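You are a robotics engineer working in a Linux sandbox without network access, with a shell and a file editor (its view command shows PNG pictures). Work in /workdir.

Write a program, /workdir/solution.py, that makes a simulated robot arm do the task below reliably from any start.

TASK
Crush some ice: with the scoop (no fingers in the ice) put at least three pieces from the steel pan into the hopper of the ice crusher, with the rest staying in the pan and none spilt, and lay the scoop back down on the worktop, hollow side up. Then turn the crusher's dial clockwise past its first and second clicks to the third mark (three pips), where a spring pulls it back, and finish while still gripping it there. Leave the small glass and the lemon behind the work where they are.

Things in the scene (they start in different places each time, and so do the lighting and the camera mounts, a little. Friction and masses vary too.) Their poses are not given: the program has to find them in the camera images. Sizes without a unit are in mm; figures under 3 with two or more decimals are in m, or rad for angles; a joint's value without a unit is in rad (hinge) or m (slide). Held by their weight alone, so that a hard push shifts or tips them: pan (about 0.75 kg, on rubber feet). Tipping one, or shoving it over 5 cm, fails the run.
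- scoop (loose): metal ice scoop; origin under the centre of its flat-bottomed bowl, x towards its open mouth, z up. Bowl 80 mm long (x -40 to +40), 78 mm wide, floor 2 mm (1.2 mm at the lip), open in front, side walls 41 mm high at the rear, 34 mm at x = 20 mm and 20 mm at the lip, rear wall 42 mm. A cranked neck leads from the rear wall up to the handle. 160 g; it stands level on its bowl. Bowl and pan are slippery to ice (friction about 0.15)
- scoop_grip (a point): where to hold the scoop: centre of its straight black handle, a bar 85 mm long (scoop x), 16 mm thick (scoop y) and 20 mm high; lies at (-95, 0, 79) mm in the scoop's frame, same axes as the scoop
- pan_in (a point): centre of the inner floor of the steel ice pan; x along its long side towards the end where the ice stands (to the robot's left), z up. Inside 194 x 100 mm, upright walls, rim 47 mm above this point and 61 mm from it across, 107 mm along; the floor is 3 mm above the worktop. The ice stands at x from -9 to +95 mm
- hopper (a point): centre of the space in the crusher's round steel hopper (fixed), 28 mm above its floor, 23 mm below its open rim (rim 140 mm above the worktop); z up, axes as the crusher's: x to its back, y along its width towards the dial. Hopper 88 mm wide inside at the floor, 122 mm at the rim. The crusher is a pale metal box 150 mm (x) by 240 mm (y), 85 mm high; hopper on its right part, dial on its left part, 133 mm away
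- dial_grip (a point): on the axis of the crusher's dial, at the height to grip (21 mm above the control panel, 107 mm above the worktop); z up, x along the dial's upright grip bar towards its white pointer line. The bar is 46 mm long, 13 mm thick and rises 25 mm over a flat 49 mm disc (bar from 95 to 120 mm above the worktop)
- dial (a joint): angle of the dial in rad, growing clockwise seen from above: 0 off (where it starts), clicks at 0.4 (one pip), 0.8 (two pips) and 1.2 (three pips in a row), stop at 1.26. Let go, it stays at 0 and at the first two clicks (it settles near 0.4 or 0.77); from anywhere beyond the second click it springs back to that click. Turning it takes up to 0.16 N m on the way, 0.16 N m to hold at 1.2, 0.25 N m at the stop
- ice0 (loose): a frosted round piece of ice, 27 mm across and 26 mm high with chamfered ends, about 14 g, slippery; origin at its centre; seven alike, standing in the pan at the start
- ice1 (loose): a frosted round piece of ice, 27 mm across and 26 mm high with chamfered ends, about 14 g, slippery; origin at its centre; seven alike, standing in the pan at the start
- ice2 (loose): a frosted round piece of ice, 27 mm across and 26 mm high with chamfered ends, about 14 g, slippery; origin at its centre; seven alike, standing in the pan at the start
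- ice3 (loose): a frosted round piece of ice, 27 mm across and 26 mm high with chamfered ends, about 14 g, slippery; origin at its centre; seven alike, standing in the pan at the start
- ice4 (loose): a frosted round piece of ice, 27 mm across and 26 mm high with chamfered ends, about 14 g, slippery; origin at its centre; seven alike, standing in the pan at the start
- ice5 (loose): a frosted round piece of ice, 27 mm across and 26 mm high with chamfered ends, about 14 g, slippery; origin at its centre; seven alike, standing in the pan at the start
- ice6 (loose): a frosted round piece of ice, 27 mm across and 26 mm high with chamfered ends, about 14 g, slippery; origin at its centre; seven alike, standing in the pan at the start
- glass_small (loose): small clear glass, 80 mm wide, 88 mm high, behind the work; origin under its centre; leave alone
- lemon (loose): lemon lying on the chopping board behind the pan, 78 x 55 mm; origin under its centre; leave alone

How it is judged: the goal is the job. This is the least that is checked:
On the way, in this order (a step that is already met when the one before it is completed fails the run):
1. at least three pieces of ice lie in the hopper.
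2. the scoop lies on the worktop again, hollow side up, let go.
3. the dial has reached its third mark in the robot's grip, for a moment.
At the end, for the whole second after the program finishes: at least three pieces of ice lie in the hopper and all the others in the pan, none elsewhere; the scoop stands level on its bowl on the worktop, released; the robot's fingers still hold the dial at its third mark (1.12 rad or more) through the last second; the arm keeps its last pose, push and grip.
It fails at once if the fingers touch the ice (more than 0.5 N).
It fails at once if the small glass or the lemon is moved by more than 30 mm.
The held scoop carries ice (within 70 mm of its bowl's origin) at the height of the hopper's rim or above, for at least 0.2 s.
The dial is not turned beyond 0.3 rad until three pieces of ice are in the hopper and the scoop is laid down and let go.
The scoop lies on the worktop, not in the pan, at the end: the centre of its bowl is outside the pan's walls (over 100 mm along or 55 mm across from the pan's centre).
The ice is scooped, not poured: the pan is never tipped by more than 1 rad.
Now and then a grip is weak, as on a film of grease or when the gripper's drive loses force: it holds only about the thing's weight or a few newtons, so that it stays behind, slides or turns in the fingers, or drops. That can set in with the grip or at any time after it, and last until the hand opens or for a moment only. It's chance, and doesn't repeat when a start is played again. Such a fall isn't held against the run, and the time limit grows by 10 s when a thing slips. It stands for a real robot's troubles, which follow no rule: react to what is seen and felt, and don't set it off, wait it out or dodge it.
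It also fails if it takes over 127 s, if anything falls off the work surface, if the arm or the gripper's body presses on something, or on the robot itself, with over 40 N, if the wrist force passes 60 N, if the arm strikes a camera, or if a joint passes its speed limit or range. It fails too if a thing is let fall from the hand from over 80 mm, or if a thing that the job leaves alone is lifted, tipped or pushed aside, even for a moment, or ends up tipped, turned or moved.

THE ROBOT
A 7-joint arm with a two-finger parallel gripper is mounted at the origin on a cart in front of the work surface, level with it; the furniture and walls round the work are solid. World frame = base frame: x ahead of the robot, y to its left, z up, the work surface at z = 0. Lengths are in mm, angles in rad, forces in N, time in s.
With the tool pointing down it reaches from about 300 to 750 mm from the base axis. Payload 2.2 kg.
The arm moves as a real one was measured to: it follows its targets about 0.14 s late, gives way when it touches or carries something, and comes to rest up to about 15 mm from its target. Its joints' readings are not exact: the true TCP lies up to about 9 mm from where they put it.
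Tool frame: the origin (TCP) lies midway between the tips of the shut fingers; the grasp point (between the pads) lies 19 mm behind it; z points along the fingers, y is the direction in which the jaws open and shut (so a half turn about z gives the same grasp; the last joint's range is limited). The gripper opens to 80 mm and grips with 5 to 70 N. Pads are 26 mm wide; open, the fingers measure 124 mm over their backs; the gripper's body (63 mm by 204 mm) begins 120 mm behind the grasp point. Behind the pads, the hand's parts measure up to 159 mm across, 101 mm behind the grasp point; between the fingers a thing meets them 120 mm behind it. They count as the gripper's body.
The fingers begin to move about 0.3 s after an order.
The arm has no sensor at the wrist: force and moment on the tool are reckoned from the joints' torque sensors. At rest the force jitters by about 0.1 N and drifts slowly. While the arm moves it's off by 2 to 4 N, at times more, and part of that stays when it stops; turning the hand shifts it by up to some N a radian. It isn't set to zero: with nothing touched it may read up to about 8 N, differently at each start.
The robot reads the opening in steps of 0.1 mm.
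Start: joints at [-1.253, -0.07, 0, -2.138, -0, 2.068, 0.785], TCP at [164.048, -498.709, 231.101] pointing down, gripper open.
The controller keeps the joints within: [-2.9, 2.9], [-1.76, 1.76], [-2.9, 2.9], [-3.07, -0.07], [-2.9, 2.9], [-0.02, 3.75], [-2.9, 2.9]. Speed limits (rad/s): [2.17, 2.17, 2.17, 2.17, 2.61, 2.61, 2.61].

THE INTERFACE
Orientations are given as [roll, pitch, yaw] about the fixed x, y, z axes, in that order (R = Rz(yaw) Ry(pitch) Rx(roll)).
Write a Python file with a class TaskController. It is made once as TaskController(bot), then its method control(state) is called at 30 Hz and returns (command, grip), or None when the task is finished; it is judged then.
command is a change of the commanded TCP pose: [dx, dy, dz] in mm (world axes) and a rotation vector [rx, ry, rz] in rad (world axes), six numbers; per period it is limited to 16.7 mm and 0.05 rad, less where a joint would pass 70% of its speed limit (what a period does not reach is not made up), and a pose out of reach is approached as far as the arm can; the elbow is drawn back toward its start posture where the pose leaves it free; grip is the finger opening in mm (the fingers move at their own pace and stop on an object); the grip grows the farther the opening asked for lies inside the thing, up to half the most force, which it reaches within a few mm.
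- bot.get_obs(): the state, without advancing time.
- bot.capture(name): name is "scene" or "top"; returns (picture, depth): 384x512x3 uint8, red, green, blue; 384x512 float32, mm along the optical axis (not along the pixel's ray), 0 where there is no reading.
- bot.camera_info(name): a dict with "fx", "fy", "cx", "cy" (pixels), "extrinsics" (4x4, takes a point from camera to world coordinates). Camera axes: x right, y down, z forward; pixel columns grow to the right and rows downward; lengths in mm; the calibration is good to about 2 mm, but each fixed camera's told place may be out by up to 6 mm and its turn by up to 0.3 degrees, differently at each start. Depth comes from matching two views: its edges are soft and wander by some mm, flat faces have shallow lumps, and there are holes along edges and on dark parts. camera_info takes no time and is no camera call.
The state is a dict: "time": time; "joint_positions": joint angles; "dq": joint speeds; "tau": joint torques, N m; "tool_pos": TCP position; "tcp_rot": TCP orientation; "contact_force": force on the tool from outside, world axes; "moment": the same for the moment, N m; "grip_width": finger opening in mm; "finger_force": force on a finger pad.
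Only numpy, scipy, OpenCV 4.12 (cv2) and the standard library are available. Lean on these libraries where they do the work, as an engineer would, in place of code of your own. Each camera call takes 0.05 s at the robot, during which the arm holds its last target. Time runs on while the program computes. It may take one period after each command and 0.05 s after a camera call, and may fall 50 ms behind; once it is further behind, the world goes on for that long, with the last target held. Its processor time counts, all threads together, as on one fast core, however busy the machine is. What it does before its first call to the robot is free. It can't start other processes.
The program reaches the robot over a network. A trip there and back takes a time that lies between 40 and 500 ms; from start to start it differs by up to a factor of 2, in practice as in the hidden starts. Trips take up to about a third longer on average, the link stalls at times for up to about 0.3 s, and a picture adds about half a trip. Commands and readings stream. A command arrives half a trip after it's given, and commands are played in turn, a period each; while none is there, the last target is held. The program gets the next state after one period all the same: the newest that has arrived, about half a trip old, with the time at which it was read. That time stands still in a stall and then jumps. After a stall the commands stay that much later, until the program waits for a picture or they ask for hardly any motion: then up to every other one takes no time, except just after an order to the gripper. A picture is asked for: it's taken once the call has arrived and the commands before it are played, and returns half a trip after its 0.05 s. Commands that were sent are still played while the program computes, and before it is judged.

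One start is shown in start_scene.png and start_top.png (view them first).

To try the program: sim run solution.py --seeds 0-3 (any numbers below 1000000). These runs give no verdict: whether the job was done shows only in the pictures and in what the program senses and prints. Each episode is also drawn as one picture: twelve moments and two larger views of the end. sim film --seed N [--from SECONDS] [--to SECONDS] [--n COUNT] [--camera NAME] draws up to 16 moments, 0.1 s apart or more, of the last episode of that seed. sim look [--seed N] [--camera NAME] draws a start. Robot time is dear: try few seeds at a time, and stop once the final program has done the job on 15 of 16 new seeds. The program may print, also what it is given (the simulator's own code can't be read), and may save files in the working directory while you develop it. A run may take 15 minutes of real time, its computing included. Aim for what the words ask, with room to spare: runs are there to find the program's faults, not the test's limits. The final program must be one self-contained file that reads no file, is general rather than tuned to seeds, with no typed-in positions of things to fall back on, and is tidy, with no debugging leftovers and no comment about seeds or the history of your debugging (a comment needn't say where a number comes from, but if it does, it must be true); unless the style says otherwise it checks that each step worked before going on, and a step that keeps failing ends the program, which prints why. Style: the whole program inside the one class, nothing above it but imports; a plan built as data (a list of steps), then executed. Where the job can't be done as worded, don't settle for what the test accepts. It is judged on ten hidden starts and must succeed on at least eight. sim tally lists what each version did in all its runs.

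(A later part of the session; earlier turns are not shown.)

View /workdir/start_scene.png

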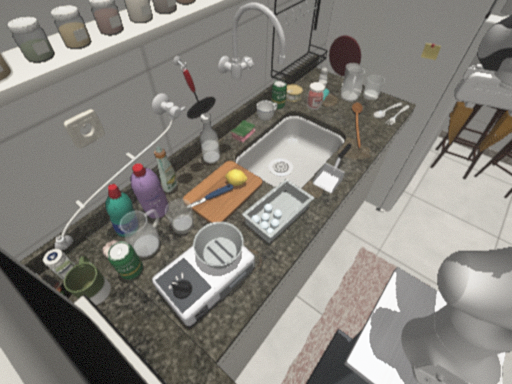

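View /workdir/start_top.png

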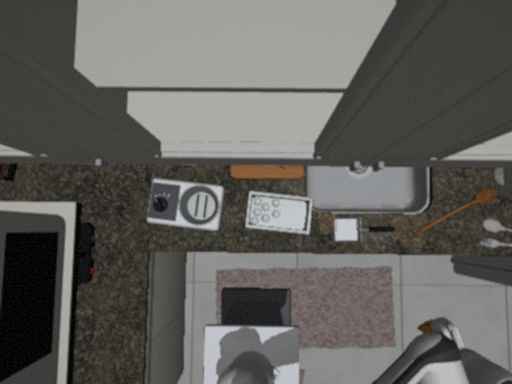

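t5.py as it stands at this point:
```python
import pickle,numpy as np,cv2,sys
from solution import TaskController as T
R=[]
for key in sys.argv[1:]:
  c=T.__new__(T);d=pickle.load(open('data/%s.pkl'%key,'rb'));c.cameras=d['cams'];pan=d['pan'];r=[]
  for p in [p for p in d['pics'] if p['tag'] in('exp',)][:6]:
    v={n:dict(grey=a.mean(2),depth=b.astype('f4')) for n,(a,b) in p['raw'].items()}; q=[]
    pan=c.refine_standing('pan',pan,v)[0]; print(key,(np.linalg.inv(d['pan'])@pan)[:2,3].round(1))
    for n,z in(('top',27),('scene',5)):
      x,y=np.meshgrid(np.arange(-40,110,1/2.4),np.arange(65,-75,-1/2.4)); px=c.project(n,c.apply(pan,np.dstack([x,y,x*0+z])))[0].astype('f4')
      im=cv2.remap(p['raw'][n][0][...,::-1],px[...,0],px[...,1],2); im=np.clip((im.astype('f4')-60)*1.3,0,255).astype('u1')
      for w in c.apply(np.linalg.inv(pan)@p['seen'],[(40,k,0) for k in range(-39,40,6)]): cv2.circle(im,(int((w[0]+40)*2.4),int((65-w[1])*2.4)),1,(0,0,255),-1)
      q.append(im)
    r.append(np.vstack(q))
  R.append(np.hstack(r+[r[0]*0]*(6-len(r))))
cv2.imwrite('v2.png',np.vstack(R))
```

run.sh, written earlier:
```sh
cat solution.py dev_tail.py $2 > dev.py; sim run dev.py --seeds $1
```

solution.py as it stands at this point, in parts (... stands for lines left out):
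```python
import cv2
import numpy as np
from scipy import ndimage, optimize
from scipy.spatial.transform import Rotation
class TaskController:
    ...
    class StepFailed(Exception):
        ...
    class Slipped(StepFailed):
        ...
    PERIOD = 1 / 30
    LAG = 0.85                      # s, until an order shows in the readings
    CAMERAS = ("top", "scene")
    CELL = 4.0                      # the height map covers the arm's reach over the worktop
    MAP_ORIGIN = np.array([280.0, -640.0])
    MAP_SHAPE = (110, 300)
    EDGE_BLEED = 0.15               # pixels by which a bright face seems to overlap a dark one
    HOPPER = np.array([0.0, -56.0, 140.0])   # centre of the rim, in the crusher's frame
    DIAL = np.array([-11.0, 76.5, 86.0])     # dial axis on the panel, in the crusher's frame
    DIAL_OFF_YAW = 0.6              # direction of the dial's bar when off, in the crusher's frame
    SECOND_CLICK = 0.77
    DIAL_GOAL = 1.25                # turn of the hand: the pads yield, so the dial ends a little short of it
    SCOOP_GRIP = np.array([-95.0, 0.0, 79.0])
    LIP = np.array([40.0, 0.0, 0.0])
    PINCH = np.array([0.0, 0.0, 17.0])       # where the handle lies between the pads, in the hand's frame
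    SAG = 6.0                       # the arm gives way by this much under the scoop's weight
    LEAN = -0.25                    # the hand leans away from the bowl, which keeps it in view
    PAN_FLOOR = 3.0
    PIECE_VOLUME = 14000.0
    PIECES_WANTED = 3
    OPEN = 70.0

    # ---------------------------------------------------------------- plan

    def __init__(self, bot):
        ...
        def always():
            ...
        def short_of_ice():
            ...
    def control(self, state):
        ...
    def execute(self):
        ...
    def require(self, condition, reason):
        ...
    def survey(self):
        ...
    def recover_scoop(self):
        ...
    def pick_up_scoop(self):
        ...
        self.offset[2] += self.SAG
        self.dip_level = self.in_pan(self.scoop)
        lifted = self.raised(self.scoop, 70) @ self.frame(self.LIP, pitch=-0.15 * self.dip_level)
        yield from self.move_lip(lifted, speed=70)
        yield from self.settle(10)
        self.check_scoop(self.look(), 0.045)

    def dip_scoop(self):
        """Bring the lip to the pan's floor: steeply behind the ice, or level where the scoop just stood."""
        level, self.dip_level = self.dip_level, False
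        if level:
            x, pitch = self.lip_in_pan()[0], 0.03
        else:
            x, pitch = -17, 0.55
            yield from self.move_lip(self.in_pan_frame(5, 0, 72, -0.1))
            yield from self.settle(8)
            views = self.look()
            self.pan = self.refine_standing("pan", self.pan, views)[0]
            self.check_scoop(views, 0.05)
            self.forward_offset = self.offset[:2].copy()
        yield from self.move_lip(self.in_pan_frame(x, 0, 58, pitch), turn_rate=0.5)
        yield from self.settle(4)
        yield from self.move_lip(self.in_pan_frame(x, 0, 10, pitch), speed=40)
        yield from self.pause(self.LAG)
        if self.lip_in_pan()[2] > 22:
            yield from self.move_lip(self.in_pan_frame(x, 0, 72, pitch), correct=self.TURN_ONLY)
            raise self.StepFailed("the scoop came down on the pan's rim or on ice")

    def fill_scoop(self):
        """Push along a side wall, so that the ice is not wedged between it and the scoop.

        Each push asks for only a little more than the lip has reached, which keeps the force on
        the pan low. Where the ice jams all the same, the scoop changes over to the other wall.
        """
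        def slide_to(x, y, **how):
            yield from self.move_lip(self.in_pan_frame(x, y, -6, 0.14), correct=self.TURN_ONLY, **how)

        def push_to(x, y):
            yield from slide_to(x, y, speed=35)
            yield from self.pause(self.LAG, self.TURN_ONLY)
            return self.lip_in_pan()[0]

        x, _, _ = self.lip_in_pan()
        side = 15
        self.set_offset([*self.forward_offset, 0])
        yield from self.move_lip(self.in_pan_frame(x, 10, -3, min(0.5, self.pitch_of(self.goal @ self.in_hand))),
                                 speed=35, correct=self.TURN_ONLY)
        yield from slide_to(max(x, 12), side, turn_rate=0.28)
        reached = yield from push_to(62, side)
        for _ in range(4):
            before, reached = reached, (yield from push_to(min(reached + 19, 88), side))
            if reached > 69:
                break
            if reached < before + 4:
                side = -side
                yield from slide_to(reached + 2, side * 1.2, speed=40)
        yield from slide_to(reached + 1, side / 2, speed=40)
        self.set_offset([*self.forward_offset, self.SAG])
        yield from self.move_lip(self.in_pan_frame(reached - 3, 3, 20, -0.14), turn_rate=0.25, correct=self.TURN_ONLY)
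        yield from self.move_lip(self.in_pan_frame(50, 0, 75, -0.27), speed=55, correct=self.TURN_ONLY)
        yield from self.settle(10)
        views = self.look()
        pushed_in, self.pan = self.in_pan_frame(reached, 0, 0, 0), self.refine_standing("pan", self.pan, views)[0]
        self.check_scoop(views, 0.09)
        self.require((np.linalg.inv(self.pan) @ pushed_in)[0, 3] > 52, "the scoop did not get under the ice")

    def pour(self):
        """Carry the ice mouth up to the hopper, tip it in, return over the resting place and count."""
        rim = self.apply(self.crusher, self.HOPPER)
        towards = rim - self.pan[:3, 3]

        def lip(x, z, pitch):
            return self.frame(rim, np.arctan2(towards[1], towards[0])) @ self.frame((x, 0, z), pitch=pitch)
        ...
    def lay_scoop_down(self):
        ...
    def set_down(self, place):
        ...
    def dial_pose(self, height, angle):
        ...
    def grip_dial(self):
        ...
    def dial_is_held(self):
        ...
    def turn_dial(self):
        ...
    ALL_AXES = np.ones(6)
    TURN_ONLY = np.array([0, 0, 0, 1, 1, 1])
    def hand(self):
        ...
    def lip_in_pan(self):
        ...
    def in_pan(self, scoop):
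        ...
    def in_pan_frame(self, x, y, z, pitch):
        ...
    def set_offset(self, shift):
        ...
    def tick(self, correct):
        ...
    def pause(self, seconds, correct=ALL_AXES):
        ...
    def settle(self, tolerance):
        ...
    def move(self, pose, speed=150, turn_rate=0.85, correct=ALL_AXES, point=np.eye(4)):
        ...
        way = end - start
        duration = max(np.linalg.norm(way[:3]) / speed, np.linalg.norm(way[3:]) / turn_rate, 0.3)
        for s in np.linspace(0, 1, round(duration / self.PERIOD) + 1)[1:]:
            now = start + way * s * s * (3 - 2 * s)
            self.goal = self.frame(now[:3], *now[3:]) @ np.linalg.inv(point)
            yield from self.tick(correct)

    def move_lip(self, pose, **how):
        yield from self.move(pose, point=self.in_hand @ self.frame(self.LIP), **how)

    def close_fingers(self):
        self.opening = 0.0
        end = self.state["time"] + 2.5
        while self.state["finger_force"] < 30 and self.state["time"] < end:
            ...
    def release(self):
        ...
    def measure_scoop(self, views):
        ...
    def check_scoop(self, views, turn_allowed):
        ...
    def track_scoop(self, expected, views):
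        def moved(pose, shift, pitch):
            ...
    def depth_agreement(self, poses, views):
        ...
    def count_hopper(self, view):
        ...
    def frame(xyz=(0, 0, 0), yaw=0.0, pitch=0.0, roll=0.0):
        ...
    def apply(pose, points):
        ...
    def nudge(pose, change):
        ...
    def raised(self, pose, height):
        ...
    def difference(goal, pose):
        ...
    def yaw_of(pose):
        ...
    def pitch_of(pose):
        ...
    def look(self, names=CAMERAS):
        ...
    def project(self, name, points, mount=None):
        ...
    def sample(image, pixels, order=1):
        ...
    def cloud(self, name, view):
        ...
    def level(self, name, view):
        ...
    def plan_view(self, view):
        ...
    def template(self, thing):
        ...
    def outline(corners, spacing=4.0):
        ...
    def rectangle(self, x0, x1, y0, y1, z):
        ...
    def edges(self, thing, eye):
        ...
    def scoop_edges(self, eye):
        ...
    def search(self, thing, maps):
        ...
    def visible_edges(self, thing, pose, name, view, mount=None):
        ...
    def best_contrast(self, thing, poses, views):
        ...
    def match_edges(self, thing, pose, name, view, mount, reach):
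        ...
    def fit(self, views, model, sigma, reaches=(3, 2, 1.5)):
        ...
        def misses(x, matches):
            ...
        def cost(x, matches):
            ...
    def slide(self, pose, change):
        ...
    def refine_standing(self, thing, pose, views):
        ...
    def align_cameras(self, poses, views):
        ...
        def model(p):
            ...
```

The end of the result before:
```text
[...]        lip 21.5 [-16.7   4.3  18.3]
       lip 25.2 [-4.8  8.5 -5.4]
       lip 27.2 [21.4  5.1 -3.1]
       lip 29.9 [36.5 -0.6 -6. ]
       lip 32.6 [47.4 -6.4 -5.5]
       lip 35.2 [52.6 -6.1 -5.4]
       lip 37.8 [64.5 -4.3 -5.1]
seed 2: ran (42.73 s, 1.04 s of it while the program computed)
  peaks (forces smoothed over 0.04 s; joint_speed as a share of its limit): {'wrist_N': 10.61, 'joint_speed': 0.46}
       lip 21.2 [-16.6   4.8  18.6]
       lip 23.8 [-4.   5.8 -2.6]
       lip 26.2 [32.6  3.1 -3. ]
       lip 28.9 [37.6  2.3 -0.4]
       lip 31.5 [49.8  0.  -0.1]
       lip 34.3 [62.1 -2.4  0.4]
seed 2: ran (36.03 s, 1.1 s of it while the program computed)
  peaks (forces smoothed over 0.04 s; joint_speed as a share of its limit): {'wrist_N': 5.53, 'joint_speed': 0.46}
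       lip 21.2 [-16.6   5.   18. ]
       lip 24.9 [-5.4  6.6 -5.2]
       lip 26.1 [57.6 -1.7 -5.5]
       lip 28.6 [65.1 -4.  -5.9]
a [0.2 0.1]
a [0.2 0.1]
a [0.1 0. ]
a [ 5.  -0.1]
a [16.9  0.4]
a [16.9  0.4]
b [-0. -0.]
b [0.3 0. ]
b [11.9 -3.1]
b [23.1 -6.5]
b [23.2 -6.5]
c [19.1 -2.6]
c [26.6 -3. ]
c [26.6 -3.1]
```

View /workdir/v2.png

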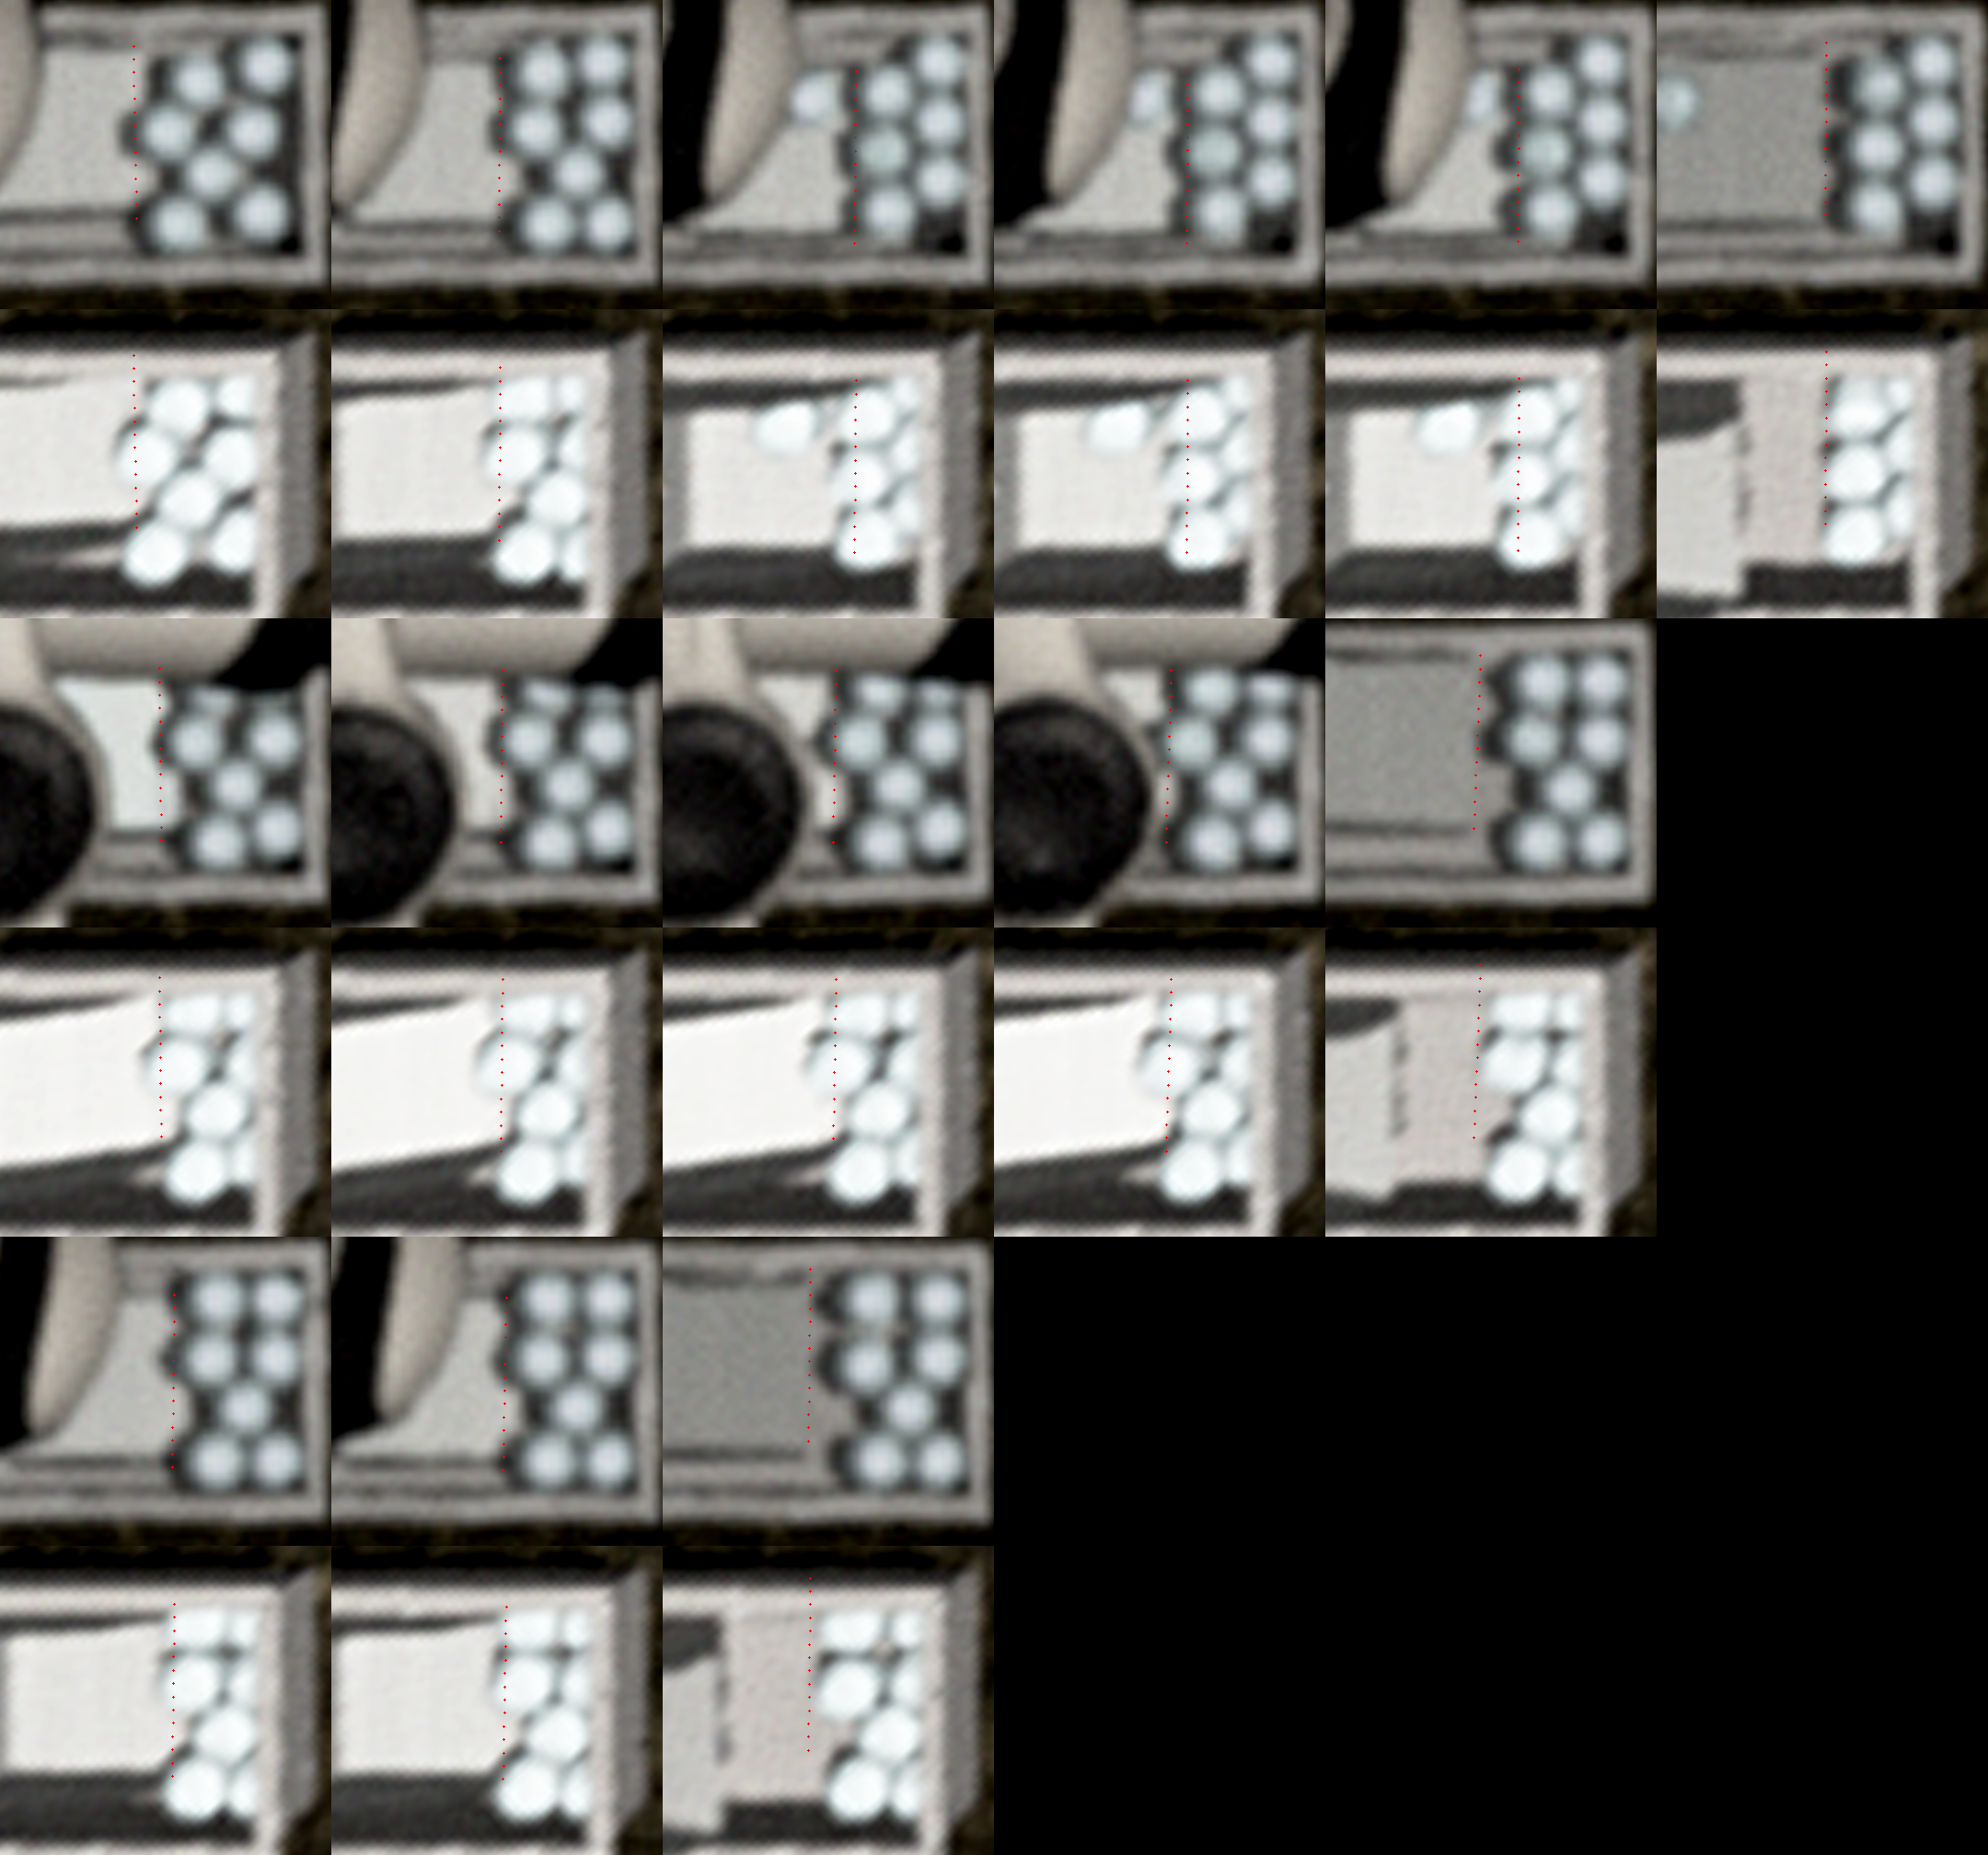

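```bash
cd /workdir; cat > s3.py <<'E'
import numpy as np,sys
from multiprocessing import Pool
START=np.array([8+7j,13-31j,42+22j,43-14j,78+35j,72+5j,76-30j])
CRY=np.array([56+10j,56-36j,56+36j,69-13j,83+36j,83+9j,83-36j])
def sim(args):
    name,path,start=args
    rng=np.random.default_rng(1);N=120;dt=2.2e-4;m=.014e-3;k=35.;c=.012
    U_=lambda a,b:rng.uniform(a,b,(N,1))
    P=start+(rng.uniform(-2.5,2.5,(N,7))+1j*rng.uniform(-1.5,1.5,(N,7)))*(.05 if start is CRY or start[0].real>50 else 1)
    V=P*0;W=np.zeros((N,7));mu=U_(.1,.22);lipF=np.exp(U_(np.log(.12),np.log(1.2)));ld=U_(11,13.3)
    off=rng.normal(0,2.5,N)+1j*rng.normal(0,3,N); S=np.full(N,path[0][0]+1j*path[0][1]); U=S*0
    G=[S[0]];PT=[path[0][2]]
    for (x,y,p,T) in path[1:]:
        s=np.arange(1,int(T/dt)+1)/int(T/dt); s=s*s*(3-2*s); G+=list(G[-1]+(x+1j*y-G[-1])*s); PT+=list(PT[-1]+(p-PT[-1])*s)
    G+=[G[-1]]*2000;PT+=[PT[-1]]*2000; pan=np.zeros(N); I,J=np.triu_indices(7,1); A=np.zeros((21,7));A[range(21),I]=1;A[range(21),J]=-1;AA=abs(A)
    def con(pen,n,dv,spin):
        r=dv*n.conj(); fn=np.maximum(k*pen-c*r.real,0)*(pen>0)
        ft=-np.clip((r.imag-spin*13.5)*.004,-mu*fn,mu*fn); return (fn+1j*ft)*n,-ft*13.5
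    for g,p in zip(G,PT):
        D=P[:,I]-P[:,J];d=abs(D);f,t=con(27-d,D/d,V[:,I]-V[:,J],W[:,I]+W[:,J]);F=f@A;Tq=t@AA
        f,t=con(P.real-83.5-pan[:,None],-1+0*P,V,W);F+=f;Tq+=t; pan+=np.maximum(-f.real.sum(1)-4.5,0)*.006
        f,t=con(abs(P.imag)-36.5,-1j*np.sign(P.imag),V,W);F+=f;Tq+=t
        Q=P-S[:,None];R=V-U[:,None]
        D=np.maximum(Q.real+1-20*np.sin(p),0)+1j*(Q.imag-38*np.sign(Q.imag));d=abs(D)+1e-9;H,t=con(14.5-d,D/d,R,W);Tq+=t
        on=np.clip((ld-2-Q.real)/19,0,1)
        H+=np.where((Q.real<ld)&(Q.real>ld-2),lipF,0)+np.where(Q.real<ld-2,.137*np.tan(p)*(.5+on/2),0)+k*np.maximum(-64-Q.real,0)
        rv=V-on*U[:,None]
        F+=H-.137*mu*rv/np.maximum(abs(rv),2); V+=F/m*dt; P+=V*dt; W+=(Tq-.137*mu*7*W/np.maximum(abs(W),.3))/(m*91)*dt
        a=.3*(g+off-S)-.045*U-H.sum(1)-1.2*U/np.maximum(abs(U),1)-1j*k*np.sign(S.imag)*np.maximum(abs(S.imag)-11,0)-k*np.maximum(S.real-97-pan,0)
        U+=a/2.5e-3*dt;S+=U*dt
    n=((P.real<S.real[:,None]-1)&(abs(P.imag-S.imag[:,None])<30)).sum(1)
    return '%-14s n=%s ok(hi ld)=%.2f lip=%.0f±%.0f pan=%.0f  %s'%(name,np.bincount(n,minlength=8),np.mean(n[ld[:,0]>12.4]>=3),(S.real-pan).mean(),(S.real-pan).std(),pan.mean(),np.round(P[np.argmin(n)]-pan[np.argmin(n)]))
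def run(st,start=START):
  with Pool(4) as p:
    for r in p.imap(sim,[(a,b,start) for a,b in st.items()]): print(r,flush=True)
if __name__=='__main__':
  st={'real hug+':[(-15,5,.5),(12,15,.14,.7),(85,15,.14,1.5)],'real 0':[(-15,5,.1),(85,0,.1,2)],'real b':[(-15,5,.4),(85,0,.4,2)],'real hug-':[(-15,-5,.5),(15,-17,.14,.7),(85,-17,.14,1.5)]}
  for x in (3,10,18,26):
    for p in (.55,.75):
      st['herd %d %.2f'%(x,p)]=[(-15,-11,p),(x,-17,p,.7),(x+2,19,p,.7),(x+14,17,.14,.6),(88,17,.14,1.3)]
  run(st)
E
time OMP_NUM_THREADS=1 python3 s3.py
```

```text
real hug+      n=[76  2 12  3 27  0  0  0] ok(hi ld)=0.55 lip=52±11 pan=16  [56.+10.j 57.-37.j 57.+37.j 70.-13.j 84.+37.j 84.+10.j 84.-37.j]
real 0         n=[48  8 10 15 39  0  0  0] ok(hi ld)=0.48 lip=57±12 pan=13  [53.+10.j 57.-37.j 56.+37.j 69.-13.j 83.+37.j 84.+10.j 84.-35.j]
real b         n=[29  3  2 60 26  0  0  0] ok(hi ld)=0.71 lip=57±12 pan=11  [48. +2.j 57.-37.j 48.+29.j 71.-13.j 74.+36.j 83.+11.j 84.-37.j]
real hug-      n=[95  6  7  9  3  0  0  0] ok(hi ld)=0.29 lip=46±6 pan=19  [56.+10.j 56.-37.j 57.+37.j 70.-13.j 84.+37.j 84.+10.j 84.-37.j]
herd 3 0.55    n=[  3   0   0   0 117   0   0   0] ok(hi ld)=1.00 lip=71±4 pan=2  [56.+10.j 57.-37.j 56.+37.j 70.-13.j 83.+37.j 84.+10.j 84.-37.j]
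herd 3 0.75    n=[  3   0   0   0 117   0   0   0] ok(hi ld)=1.00 lip=71±4 pan=2  [56.+10.j 57.-37.j 56.+37.j 70.-13.j 83.+37.j 84.+10.j 84.-37.j]
herd 10 0.55   n=[  2   0   0   0 118   0   0   0] ok(hi ld)=1.00 lip=71±3 pan=1  [56.+10.j 57.-37.j 56.+37.j 70.-13.j 83.+37.j 84.+10.j 84.-37.j]
herd 10 0.75   n=[  2   0   0   0 118   0   0   0] ok(hi ld)=1.00 lip=71±3 pan=1  [56.+10.j 57.-37.j 56.+37.j 70.-13.j 83.+37.j 84.+10.j 84.-37.j]
herd 18 0.55   n=[  0   0   0   0 120   0   0   0] ok(hi ld)=1.00 lip=71±0 pan=1  [50. +8.j 68.-12.j 31.+27.j 84.+10.j 57.+35.j 84.+37.j 84.-37.j]
herd 18 0.75   n=[  0   0   0   0 119   1   0   0] ok(hi ld)=1.00 lip=71±0 pan=1  [50. +8.j 68.-12.j 31.+27.j 84.+10.j 57.+35.j 84.+37.j 84.-37.j]
herd 26 0.55   n=[  0   0   0   0 120   0   0   0] ok(hi ld)=1.00 lip=71±0 pan=1  [50. +8.j 33.-12.j 57.+35.j 68.-12.j 84.+37.j 84.+10.j 84.-37.j]
herd 26 0.75   n=[  0   0   0   0 120   0   0   0] ok(hi ld)=1.00 lip=71±0 pan=1  [50. +8.j 33.-12.j 57.+35.j 68.-12.j 84.+37.j 84.+10.j 84.-37.j]

real	0m25.041s
user	1m35.399s
sys	0m0.095s
```

```bash
cd /workdir; cat > x1.py <<'E'

Dev=TaskController
class TaskController(Dev):
    def fill_scoop(s):
        C=s.TURN_ONLY; s.tag='exp'; s.carry_on=True
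        def go(x,y,p,z=-4,**k): yield from s.move_lip(s.in_pan_frame(x,y,z,p),correct=C,**k)
        def snap():
            yield from s.pause(.9,C); r=s.lip_in_pan(); s.look(); s.pics[-1]['seen']=s.hand()@s.in_hand; return r
        s.set_offset([*s.forward_offset,0])
        yield from go(-15,-20,.55,2,speed=35)
        yield from go(22,-18,.55,speed=35); yield from snap()
        yield from go(24,20,.55,speed=40); yield from snap()
        yield from go(38,17,.18,turn_rate=.3); yield from snap()
        yield from go(60,17,.18,speed=30); yield from snap()
        yield from go(78,17,.18,speed=30); r=yield from snap()
        yield from go(r[0]+1,8,.18,speed=40)
        yield from go(r[0]-3,3,-.14,24,turn_rate=.25); yield from go(50,0,-.27,80,speed=55); yield from snap()
        s.plan[5:]=[]
E
sh run.sh 1-2 x1.py | grep -E "seed .:|peaks|lip|rror|failed";  python3 t5.py r489891 r503619
```

View /workdir/v2.png

```text
seed 1: ran (43.18 s, 1.38 s of it while the program computed)
  peaks (forces smoothed over 0.04 s; joint_speed as a share of its limit): {'wrist_N': 5.22, 'joint_speed': 0.46}
       lip 21.1 [-17.    4.2  18.1]
       lip 23.7 [ 25.  -13.3  -1.5]
       lip 26.7 [28.3  9.9 -3. ]
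       lip 30.1 [37.2 13.8 -1.9]
       lip 33.0 [60.5 14.8 -0.2]
       lip 35.6 [70.7 14.6 -0. ]
       lip 40.3 [52.  11.4 73.5]
seed 2: ran (42.71 s, 0.99 s of it while the program computed)
  peaks (forces smoothed over 0.04 s; joint_speed as a share of its limit): {'wrist_N': 5.28, 'joint_speed': 0.46}
       lip 20.4 [-17.2   5.5  17.7]
       lip 23.0 [ 25.2 -14.7  -1.9]
       lip 26.2 [26.6  8.6 -3.9]
       lip 29.5 [38.7 17.1 -2.4]
       lip 32.4 [60.4 17.1 -0.9]
       lip 35.1 [69.7 16.1 -0.6]
       lip 39.9 [52.1 11.2 72.6]
r489891 [0.3 0.1]
r489891 [ 0.3 -0. ]
r489891 [0.3 8. ]
r489891 [0.4 8. ]
r489891 [0.3 8. ]
r489891 [0.3 7.9]
r503619 [0.6 0.8]
r503619 [0.  0.4]
r503619 [-0.   3.5]
r503619 [-0.   3.7]
r503619 [0.  2.9]
r503619 [0.2 3.2]
```

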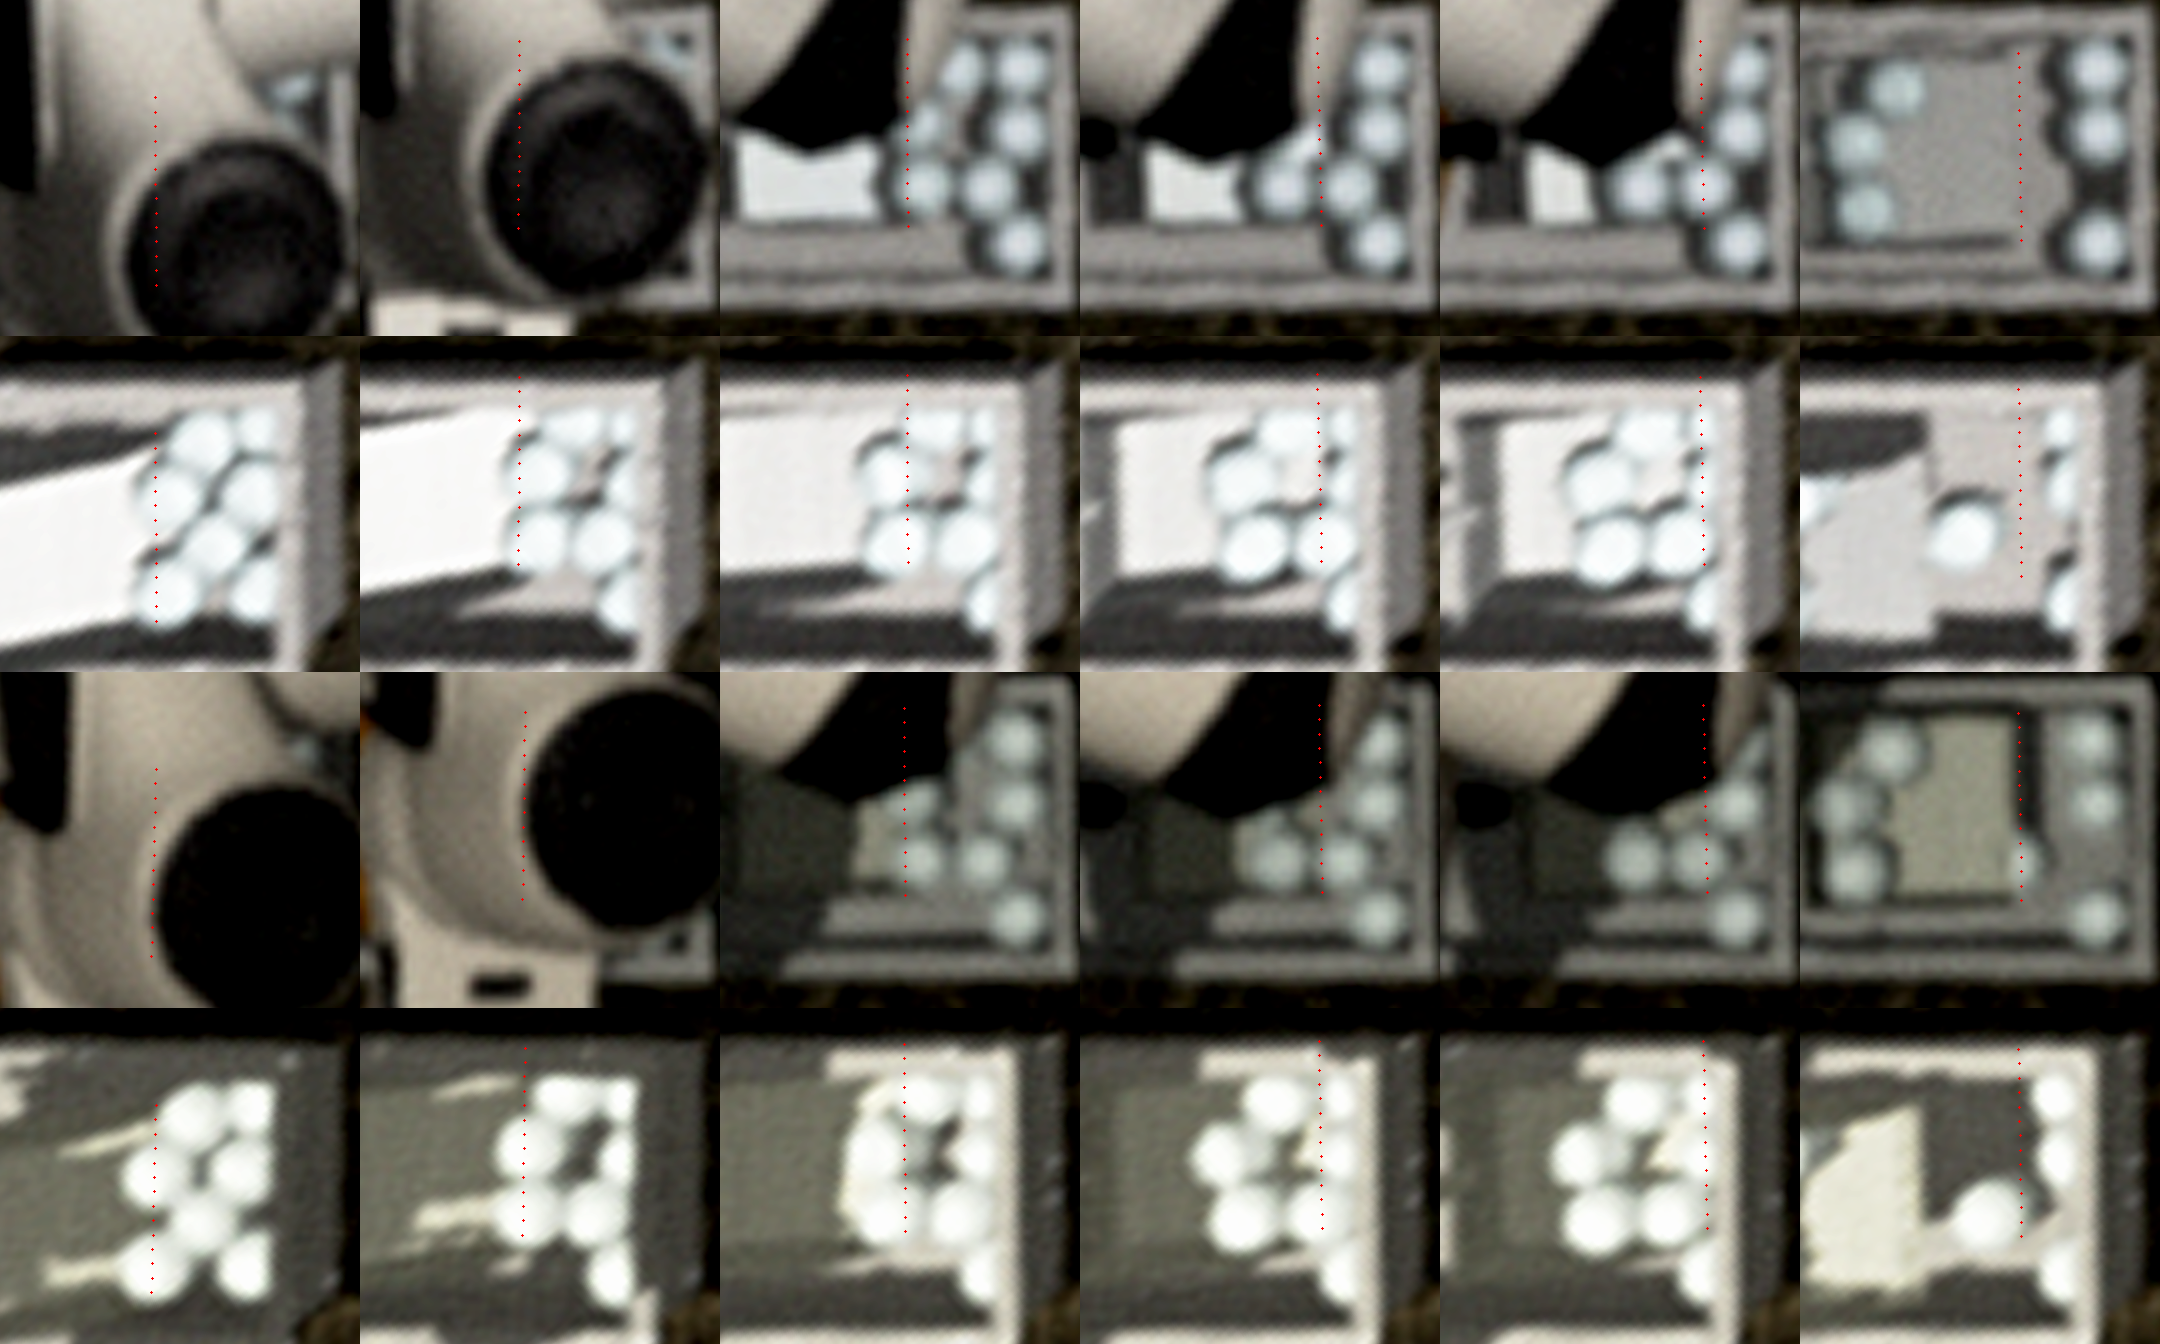

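```bash
cd /workdir; cat > s4.py <<'E'
from s3 import *
st={}
for p in (.15,.55,.9):
  x=57-20*np.sin(p)
  st['-+ %.2f'%p]=[(15,-11,p),(x,-17,p,.7),(x,20,p,.9),(62,17,.14,.6),(84,17,.14,.8)]
  st['+- %.2f'%p]=[(15,11,p),(x,17,p,.7),(x,-20,p,.9),(62,-17,.14,.6),(84,-17,.14,.8)]
  st['+-+ %.2f'%p]=[(15,11,p),(x,17,p,.7),(x,-20,p,.9),(x+4,20,p,.9),(62,17,.14,.6),(84,17,.14,.8)]
  st['-+- %.2f'%p]=[(15,-11,p),(x,-17,p,.7),(x,20,p,.9),(x+4,-20,p,.9),(62,-17,.14,.6),(84,-17,.14,.8)]
run(st,CRY)
E
time OMP_NUM_THREADS=1 python3 s4.py
```

```text
-+ 0.15        n=[44  1  0  1 74  0  0  0] ok(hi ld)=0.76 lip=61±13 pan=8  [56.+10.j 57.-37.j 57.+37.j 70.-13.j 84.+37.j 84.+10.j 84.-37.j]
+- 0.15        n=[46  3  0  2 69  0  0  0] ok(hi ld)=0.71 lip=60±13 pan=8  [56.+10.j 56.-37.j 57.+37.j 70.-13.j 84.+37.j 84.+10.j 84.-37.j]
+-+ 0.15       n=[42  1  0  2 75  0  0  0] ok(hi ld)=0.76 lip=62±13 pan=8  [56.+10.j 57.-37.j 57.+37.j 70.-13.j 84.+37.j 84.+10.j 84.-37.j]
-+- 0.15       n=[43  2  0  3 72  0  0  0] ok(hi ld)=0.74 lip=61±13 pan=8  [56.+10.j 56.-37.j 57.+37.j 70.-13.j 84.+37.j 84.+10.j 84.-37.j]
-+ 0.55        n=[  2   0   0   0 118   0   0   0] ok(hi ld)=1.00 lip=71±3 pan=1  [56.+10.j 57.-37.j 57.+37.j 70.-13.j 84.+37.j 84.+10.j 84.-37.j]
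+- 0.55        n=[  1   2   0   0 117   0   0   0] ok(hi ld)=1.00 lip=71±4 pan=1  [56.+10.j 56.-37.j 57.+37.j 70.-13.j 84.+37.j 84.+10.j 84.-37.j]
+-+ 0.55       n=[  1   0   0   0 119   0   0   0] ok(hi ld)=1.00 lip=71±3 pan=1  [56.+10.j 57.-37.j 57.+37.j 70.-13.j 84.+37.j 84.+10.j 84.-37.j]
-+- 0.55       n=[  0   0   0   0 120   0   0   0] ok(hi ld)=1.00 lip=71±0 pan=0  [33.+12.j 57.-35.j 68.+12.j 50. -8.j 84.+37.j 84.-10.j 84.-37.j]
-+ 0.90        n=[  2   1   0   0 117   0   0   0] ok(hi ld)=1.00 lip=71±4 pan=1  [56.+10.j 57.-37.j 57.+37.j 70.-13.j 84.+37.j 84.+10.j 84.-37.j]
+- 0.90        n=[  1   2   0   0 117   0   0   0] ok(hi ld)=1.00 lip=71±4 pan=1  [56.+10.j 56.-37.j 57.+37.j 70.-13.j 84.+37.j 84.+10.j 84.-37.j]
+-+ 0.90       n=[  0   2   0   0 117   1   0   0] ok(hi ld)=1.00 lip=71±3 pan=1  [37. -4.j 60.-17.j 60.+10.j 84. -4.j 60.+37.j 84.+23.j 80.-37.j]
-+- 0.90       n=[  0   0   0   0 120   0   0   0] ok(hi ld)=1.00 lip=71±0 pan=0  [33.+12.j 57.-35.j 68.+12.j 50. -8.j 84.+37.j 84.-10.j 84.-37.j]

real	0m33.189s
user	1m48.154s
sys	0m0.081s
```

```bash
cd /workdir; cat > ed.py <<'E'
class Ed:
    def __init__(s,f='solution.py'): s.f=f; s.s=open(f).read()
    def R(s,a,b):
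        assert s.s.count(a)==1,(s.s.count(a),a); s.s=s.s.replace(a,b)
    def B(s,a,b,new):
        i=s.s.index(a);j=s.s.index(b,i); s.s=s.s[:i]+new+s.s[j:]
    def save(s): open(s.f,'w').write(s.s)
E
python3 - <<'E'
from ed import Ed
e=Ed()
e.B("    def dip_scoop","    def pour",'''    def dip_scoop(self):
        """Lower the lip into the pan: steeply behind the ice, or level where the scoop has just stood."""
        level, self.dip_level = self.dip_level, False
        if level:
            x, pitch = self.lip_in_pan()[0], 0.03
        else:
            x, pitch = -17, self.STEEP
            yield from self.move_lip(self.in_pan_frame(5, 0, 72, -0.1))
            yield from self.settle(8)
            views = self.look()
            self.pan = self.refine_standing("pan", self.pan, views)[0]
            self.check_scoop(views, 0.05)
            self.forward_offset = self.offset[:2].copy()
        yield from self.move_lip(self.in_pan_frame(x, 0, 58, pitch), turn_rate=0.5)
        yield from self.settle(4)
        yield from self.move_lip(self.in_pan_frame(x, -4, 8, pitch), speed=40)
        yield from self.pause(self.LAG)
        if self.lip_in_pan()[2] > 23:
            yield from self.move_lip(self.in_pan_frame(x, 0, 72, pitch), correct=self.TURN_ONLY)
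            raise self.StepFailed("the scoop came down on the pan's rim or on ice")

    def fill_scoop(self):
        """Gather the ice to the left, push the lip under it along the left wall and lift it out mouth up.

        Ice that lies along the right wall would block the scoop's side and shove the pan. Held steeply,
        the scoop's sides reach ahead of its lip and can sweep such ice away from the wall first.
        The arm is soft, so asking for a few mm beyond the floor or a wall keeps the scoop against it.
        """
        def slide(x, y, z, pitch, speed=35):
            yield from self.move_lip(self.in_pan_frame(x, y, z, pitch), speed, 0.3, self.TURN_ONLY)

        self.set_offset([*self.forward_offset, 0])
        reached = self.lip_in_pan()[0]
        for attempt in range(3):
            if attempt or reached < 0:
                sweep_at = max(reached + 5, 22)
                yield from slide(reached, -18, 2, self.STEEP)
                yield from slide(sweep_at, -18, -4, self.STEEP)
                yield from slide(sweep_at + 2, 20, -4, self.STEEP, speed=40)
                reached = sweep_at + 12
            yield from slide(reached, 9, -4, 0.18)
            for goal in (57, 68, 80):
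                yield from slide(goal, 17, -4, 0.18, speed=30)
                yield from self.pause(self.LAG, self.TURN_ONLY)
                reached = self.lip_in_pan()[0]
                if reached < goal - 9:
                    break
            if reached > 60:
                break
        yield from slide(reached + 8, 12, -1, 0.06)
        self.set_offset([*self.forward_offset, self.SAG])
        yield from slide(reached + 5, 2, 22, -0.17, speed=22)
        yield from slide(50, -5, 75, -0.27, speed=55)
        yield from self.settle(10)
        views = self.look()
        deepest = self.in_pan_frame(reached, 0, 0, 0)
        self.pan = self.refine_standing("pan", self.pan, views)[0]
        self.check_scoop(views, 0.09)
        self.require((np.linalg.inv(self.pan) @ deepest)[0, 3] > 52, "the scoop did not get under the ice")

''')
e.R('''    def move_lip(self, pose, **how):
        yield from self.move(pose, point=self.in_hand @ self.frame(self.LIP), **how)''','''    def move_lip(self, pose, speed=150, turn_rate=0.85, correct=ALL_AXES):
        yield from self.move(pose, speed, turn_rate, correct, self.in_hand @ self.frame(self.LIP))''')
e.R("    PAN_FLOOR =","    STEEP = 0.55                    # pitch at which the bowl fits between the pan's end and the ice\n    PAN_FLOOR =")
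e.save()
E
sh run.sh 2-5
```

```text
seed 2: ran (76.64 s, 1.26 s of it while the program computed)
  peaks (forces smoothed over 0.04 s; joint_speed as a share of its limit): {'wrist_N': 8.27, 'joint_speed': 0.48}
  printed:
    [survey 0.0]
    [pick up scoop 0.1]
       track 12.7 [-0.9 -1.1 -0.1] pitch 0.014 agree [1.32 1.46] 
    [dip scoop 12.7]
       stand pan [-0.1 -0. ] -0.00 283
       track 15.8 [-2.1 -0.4 -2.8] pitch -0.000 agree [1.44 1.47] 
       lip 21.1 [-16.7   1.4  16.6]
    [fill scoop 21.1]
       lip 21.1 [-16.7   1.4  16.6]
       lip 26.6 [53.5 11.8 -3.4]
       lip 27.8 [67.4 11.8 -2.1]
       lip 29.1 [69.5 11.8 -2. ]
       stand pan [0.4 3.9] -0.00 274
       track 34.2 [-5.3 -0.5 -4.5] pitch 0.015 agree [0.67 0.84] 
    [pour 34.2]
       track 39.8 [-7.7  4.3 -0.6] pitch 0.007 agree [0.49 0.74] 
       count 4.33
       track 48.7 [ 5.4 -3.  -1.6] pitch 0.013 agree [1.24 1.4 ] 
    [lay scoop down 48.7]
       stand scoop [ 4.5 -0.5] 0.03 254
    [grip dial 55.1]
       dial z 102.4 w 10.9 f 35 ang 0.004
    [turn dial 70.6]
       dial z 102.3 w 10.9 f 35 ang 1.236
    74.9 s: done, with about 4 pieces in the hopper.
    key 489891
seed 3: ran (101.77 s, 1.72 s of it while the program computed)
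  peaks (forces smoothed over 0.04 s; joint_speed as a share of its limit): {'wrist_N': 8.39, 'joint_speed': 0.51}
  printed:
    [survey 0.0]
    [pick up scoop 0.1]
       track 12.4 [-0.3 -1.4 -1.5] pitch 0.008 agree [1.33 1.31] 
    [dip scoop 12.4]
       stand pan [-0.1 -0.1] 0.00 292
       track 15.5 [-2.3  1.1 -0.9] pitch 0.008 agree [1.69 1.66] 
       lip 20.0 [-16.4   1.   15.6]
    [fill scoop 20.0]
       lip 20.0 [-16.4   1.   15.6]
       lip 25.5 [53.9 10.6 -2.5]
       lip 26.7 [66.5 10.5 -1.3]
       lip 27.9 [69.  10.9 -1.3]
       stand pan [0.8 1.6] 0.00 296
       track 32.7 [-9.  -0.9 -7. ] pitch 0.119 agree [-0.01  0.96] 
    32.7 s: 'fill scoop' failed: the scoop turned by 0.12 rad in the fingers
    [recover scoop 32.7]
       track 34.6 [-1.8 -0.8 -4.2] pitch 0.006 agree [0.99 1.01] 
       lip 34.6 [45.7 -4.6 56.8]
       stand scoop [1.2 2.2] -0.01 147
    [pick up scoop 39.6]
       track 46.6 [ 0.5 -1.1 -0.7] pitch 0.016 agree [1.16 1.11] 
    [dip scoop 46.6]
       lip 46.6 [16.7  4.5 70.9]
       lip 50.6 [17.8  2.4 14.8]
    [fill scoop 50.6]
       lip 50.6 [17.8  2.4 14.8]
       lip 53.7 [58.6  9.2 -3.9]
       lip 54.9 [66.6  9.7 -4.2]
       lip 56.2 [68.1  9.5 -2.7]
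       stand pan [1.3 2.1] -0.01 283
       track 61.1 [-3.3 -1.2 -4.4] pitch 0.013 agree [0.86 0.94] 
    [pour 61.1]
       track 65.9 [1.6 3.4 1. ] pitch 0.003 agree [0.85 0.81] 
       count 4.58
       track 74.2 [-0.9 -5.2 -4.3] pitch -0.006 agree [1.32 1.1 ] 
    [lay scoop down 74.2]
       stand scoop [2.1 1.9] 0.00 205
    [grip dial 80.4]
       dial z 102.5 w 10.9 f 35 ang 0.003
    [turn dial 95.8]
       dial z 102.5 w 10.9 f 35 ang 1.239
    100.2 s: done, with about 5 pieces in the hopper.
    key 505141
seed 4: ran (79.06 s, 1.29 s of it while the program computed)
  peaks (forces smoothed over 0.04 s; joint_speed as a share of its limit): {'wrist_N': 9.45, 'joint_speed': 0.52}
  printed:
    [survey 0.0]
    [pick up scoop 0.1]
       track 12.2 [-0.3  3.3 -0.5] pitch 0.006 agree [1.52 1.45] 
    [dip scoop 12.2]
       stand pan [-0.1 -0.1] 0.00 276
       track 15.5 [-0.4 -0.8 -2.5] pitch -0.000 agree [1.7  1.64] 
       lip 20.7 [-15.8   2.3  16.2]
    [fill scoop 20.7]
       lip 20.7 [-15.8   2.3  16.2]
       lip 26.3 [45.5  6.8 -4.9]
       lip 31.3 [52.5  9.9 -4. ]
       lip 32.5 [61.6 10.1 -2.5]
       lip 33.8 [68.3  9.6 -2. ]
       stand pan [-0.1  0.1] -0.00 262
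       track 38.7 [-5.8 -1.2 -6.6] pitch 0.006 agree [0.8  0.67] 
    [pour 38.7]
       track 43.5 [2.9 4.6 5.7] pitch -0.000 agree [0.6  0.81] 
       count 4.27
       track 52.0 [-0.5 -1.2  0.2] pitch 0.003 agree [1.44 1.55] 
    [lay scoop down 52.0]
       stand scoop [2.6 0.2] 0.02 268
    [grip dial 58.3]
       dial z 102.8 w 10.9 f 35 ang 0.005
    [turn dial 72.9]
       dial z 102.8 w 10.9 f 35 ang 1.236
    77.3 s: done, with about 4 pieces in the hopper.
    key 505809
seed 5: ran (137.77 s, 2.16 s of it while the program computed)
  peaks (forces smoothed over 0.04 s; joint_speed as a share of its limit): {'wrist_N': 8.22, 'joint_speed': 0.57}
  printed:
    [survey 0.0]
    [pick up scoop 0.1]
    9.8 s: 'pick up scoop' failed: the fingers lost their force
    [recover scoop 9.8]
       track 11.5 [-0.6 -1.8 -0.9] pitch 0.006 agree [1.51 1.64] 
       stand scoop [0.8 0.1] 0.01 217
    [pick up scoop 15.4]
       track 21.3 [-0.5 -1.9  0.1] pitch 0.016 agree [1.3  1.31] 
    [dip scoop 21.3]
       stand pan [ 0. -0.] 0.00 293
       track 24.3 [-1.6  2.5 -1.3] pitch 0.006 agree [1.35 1.5 ] 
       lip 28.6 [-16.9   0.6  16.4]
    [fill scoop 28.6]
       lip 28.6 [-16.9   0.6  16.4]
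       lip 34.1 [51.3 11.5 -2.6]
       lip 35.4 [64.1 10.4 -1.1]
       lip 36.7 [70.6 11.3 -1.2]
       stand pan [ 0. -0.] 0.00 276
       track 41.4 [-7.3 -0.5 -5.2] pitch 0.109 agree [0.31 1.02] 
    41.4 s: 'fill scoop' failed: the scoop turned by 0.11 rad in the fingers
    [recover scoop 41.4]
       track 43.1 [-0.1 -0.6  0.5] pitch 0.013 agree [1.08 1.04] 
       lip 43.1 [48.4 -3.9 65.7]
       stand scoop [ 6.4 -2.6] -0.01 132
    [pick up scoop 47.8]
       track 54.4 [-3.8 -0.7 -3.3] pitch 0.002 agree [0.7  0.88] 
    [dip scoop 54.4]
       lip 54.4 [18.3  0.3 68.7]
       lip 58.5 [17.4  1.3 23.8]
    58.9 s: 'dip scoop' failed: the scoop came down on the pan's rim or on ice
    [dip scoop 58.9]
       stand pan [0. 0.] -0.00 290
       track 61.0 [-19.4   1.  -16.3] pitch 0.214 agree [-1.73  1.51] 
    61.0 s: 'dip scoop' failed: the scoop turned by 0.21 rad in the fingers
    [recover scoop 61.0]
       track 62.8 [-0.2 -0.3 -0.9] pitch 0.007 agree [1.52 1.52] 
       lip 62.8 [-13.2   2.6  47.2]
       stand scoop [ 8.3 -1. ] -0.02 229
    [pick up scoop 70.1]
       track 76.3 [-0.4 -1.9  0.2] pitch 0.015 agree [1.32 1.26] 
    [dip scoop 76.3]
       stand pan [ 0. -0.] -0.00 293
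       track 79.2 [-1.7  2.4 -1.3] pitch 0.008 agree [1.51 1.49] 
       lip 83.5 [-16.3   0.7  15.5]
    [fill scoop 83.5]
       lip 83.5 [-16.3   0.7  15.5]
       lip 89.0 [48.9 11.1 -2.2]
       lip 90.2 [60.1 10.9 -1.2]
       lip 91.5 [70.  11.5 -1.8]
       stand pan [-0.1  0.1] 0.00 284
       track 96.1 [-1.1 -0.3 -0.2] pitch 0.017 agree [0.84 0.9 ] 
    [pour 96.1]
       track 101.3 [-2.3  2.4 -3.8] pitch -0.010 agree [0.68 0.71] 
       count 4.21
       track 110.3 [ 3.  -5.7  3.1] pitch 0.013 agree [1.25 1.05] 
    [lay scoop down 110.3]
       stand scoop [ 0.3 -0.7] 0.01 256
    [grip dial 117.3]
    key 480228
       dial z 102.0 w 10.5 f 35 ang 0.003
    [turn dial 131.7]
       dial z 102.0 w 10.5 f 35 ang 1.238
    136.0 s: done, with about 4 pieces in the hopper.
    key 
seed 2 drawn, picture: /workdir/pics/film_25_2.png
seed 3 drawn, picture: /workdir/pics/film_25_3.png
seed 4 drawn, picture: /workdir/pics/film_25_4.png
seed 5 drawn, picture: /workdir/pics/film_25_5.png
4 run
```

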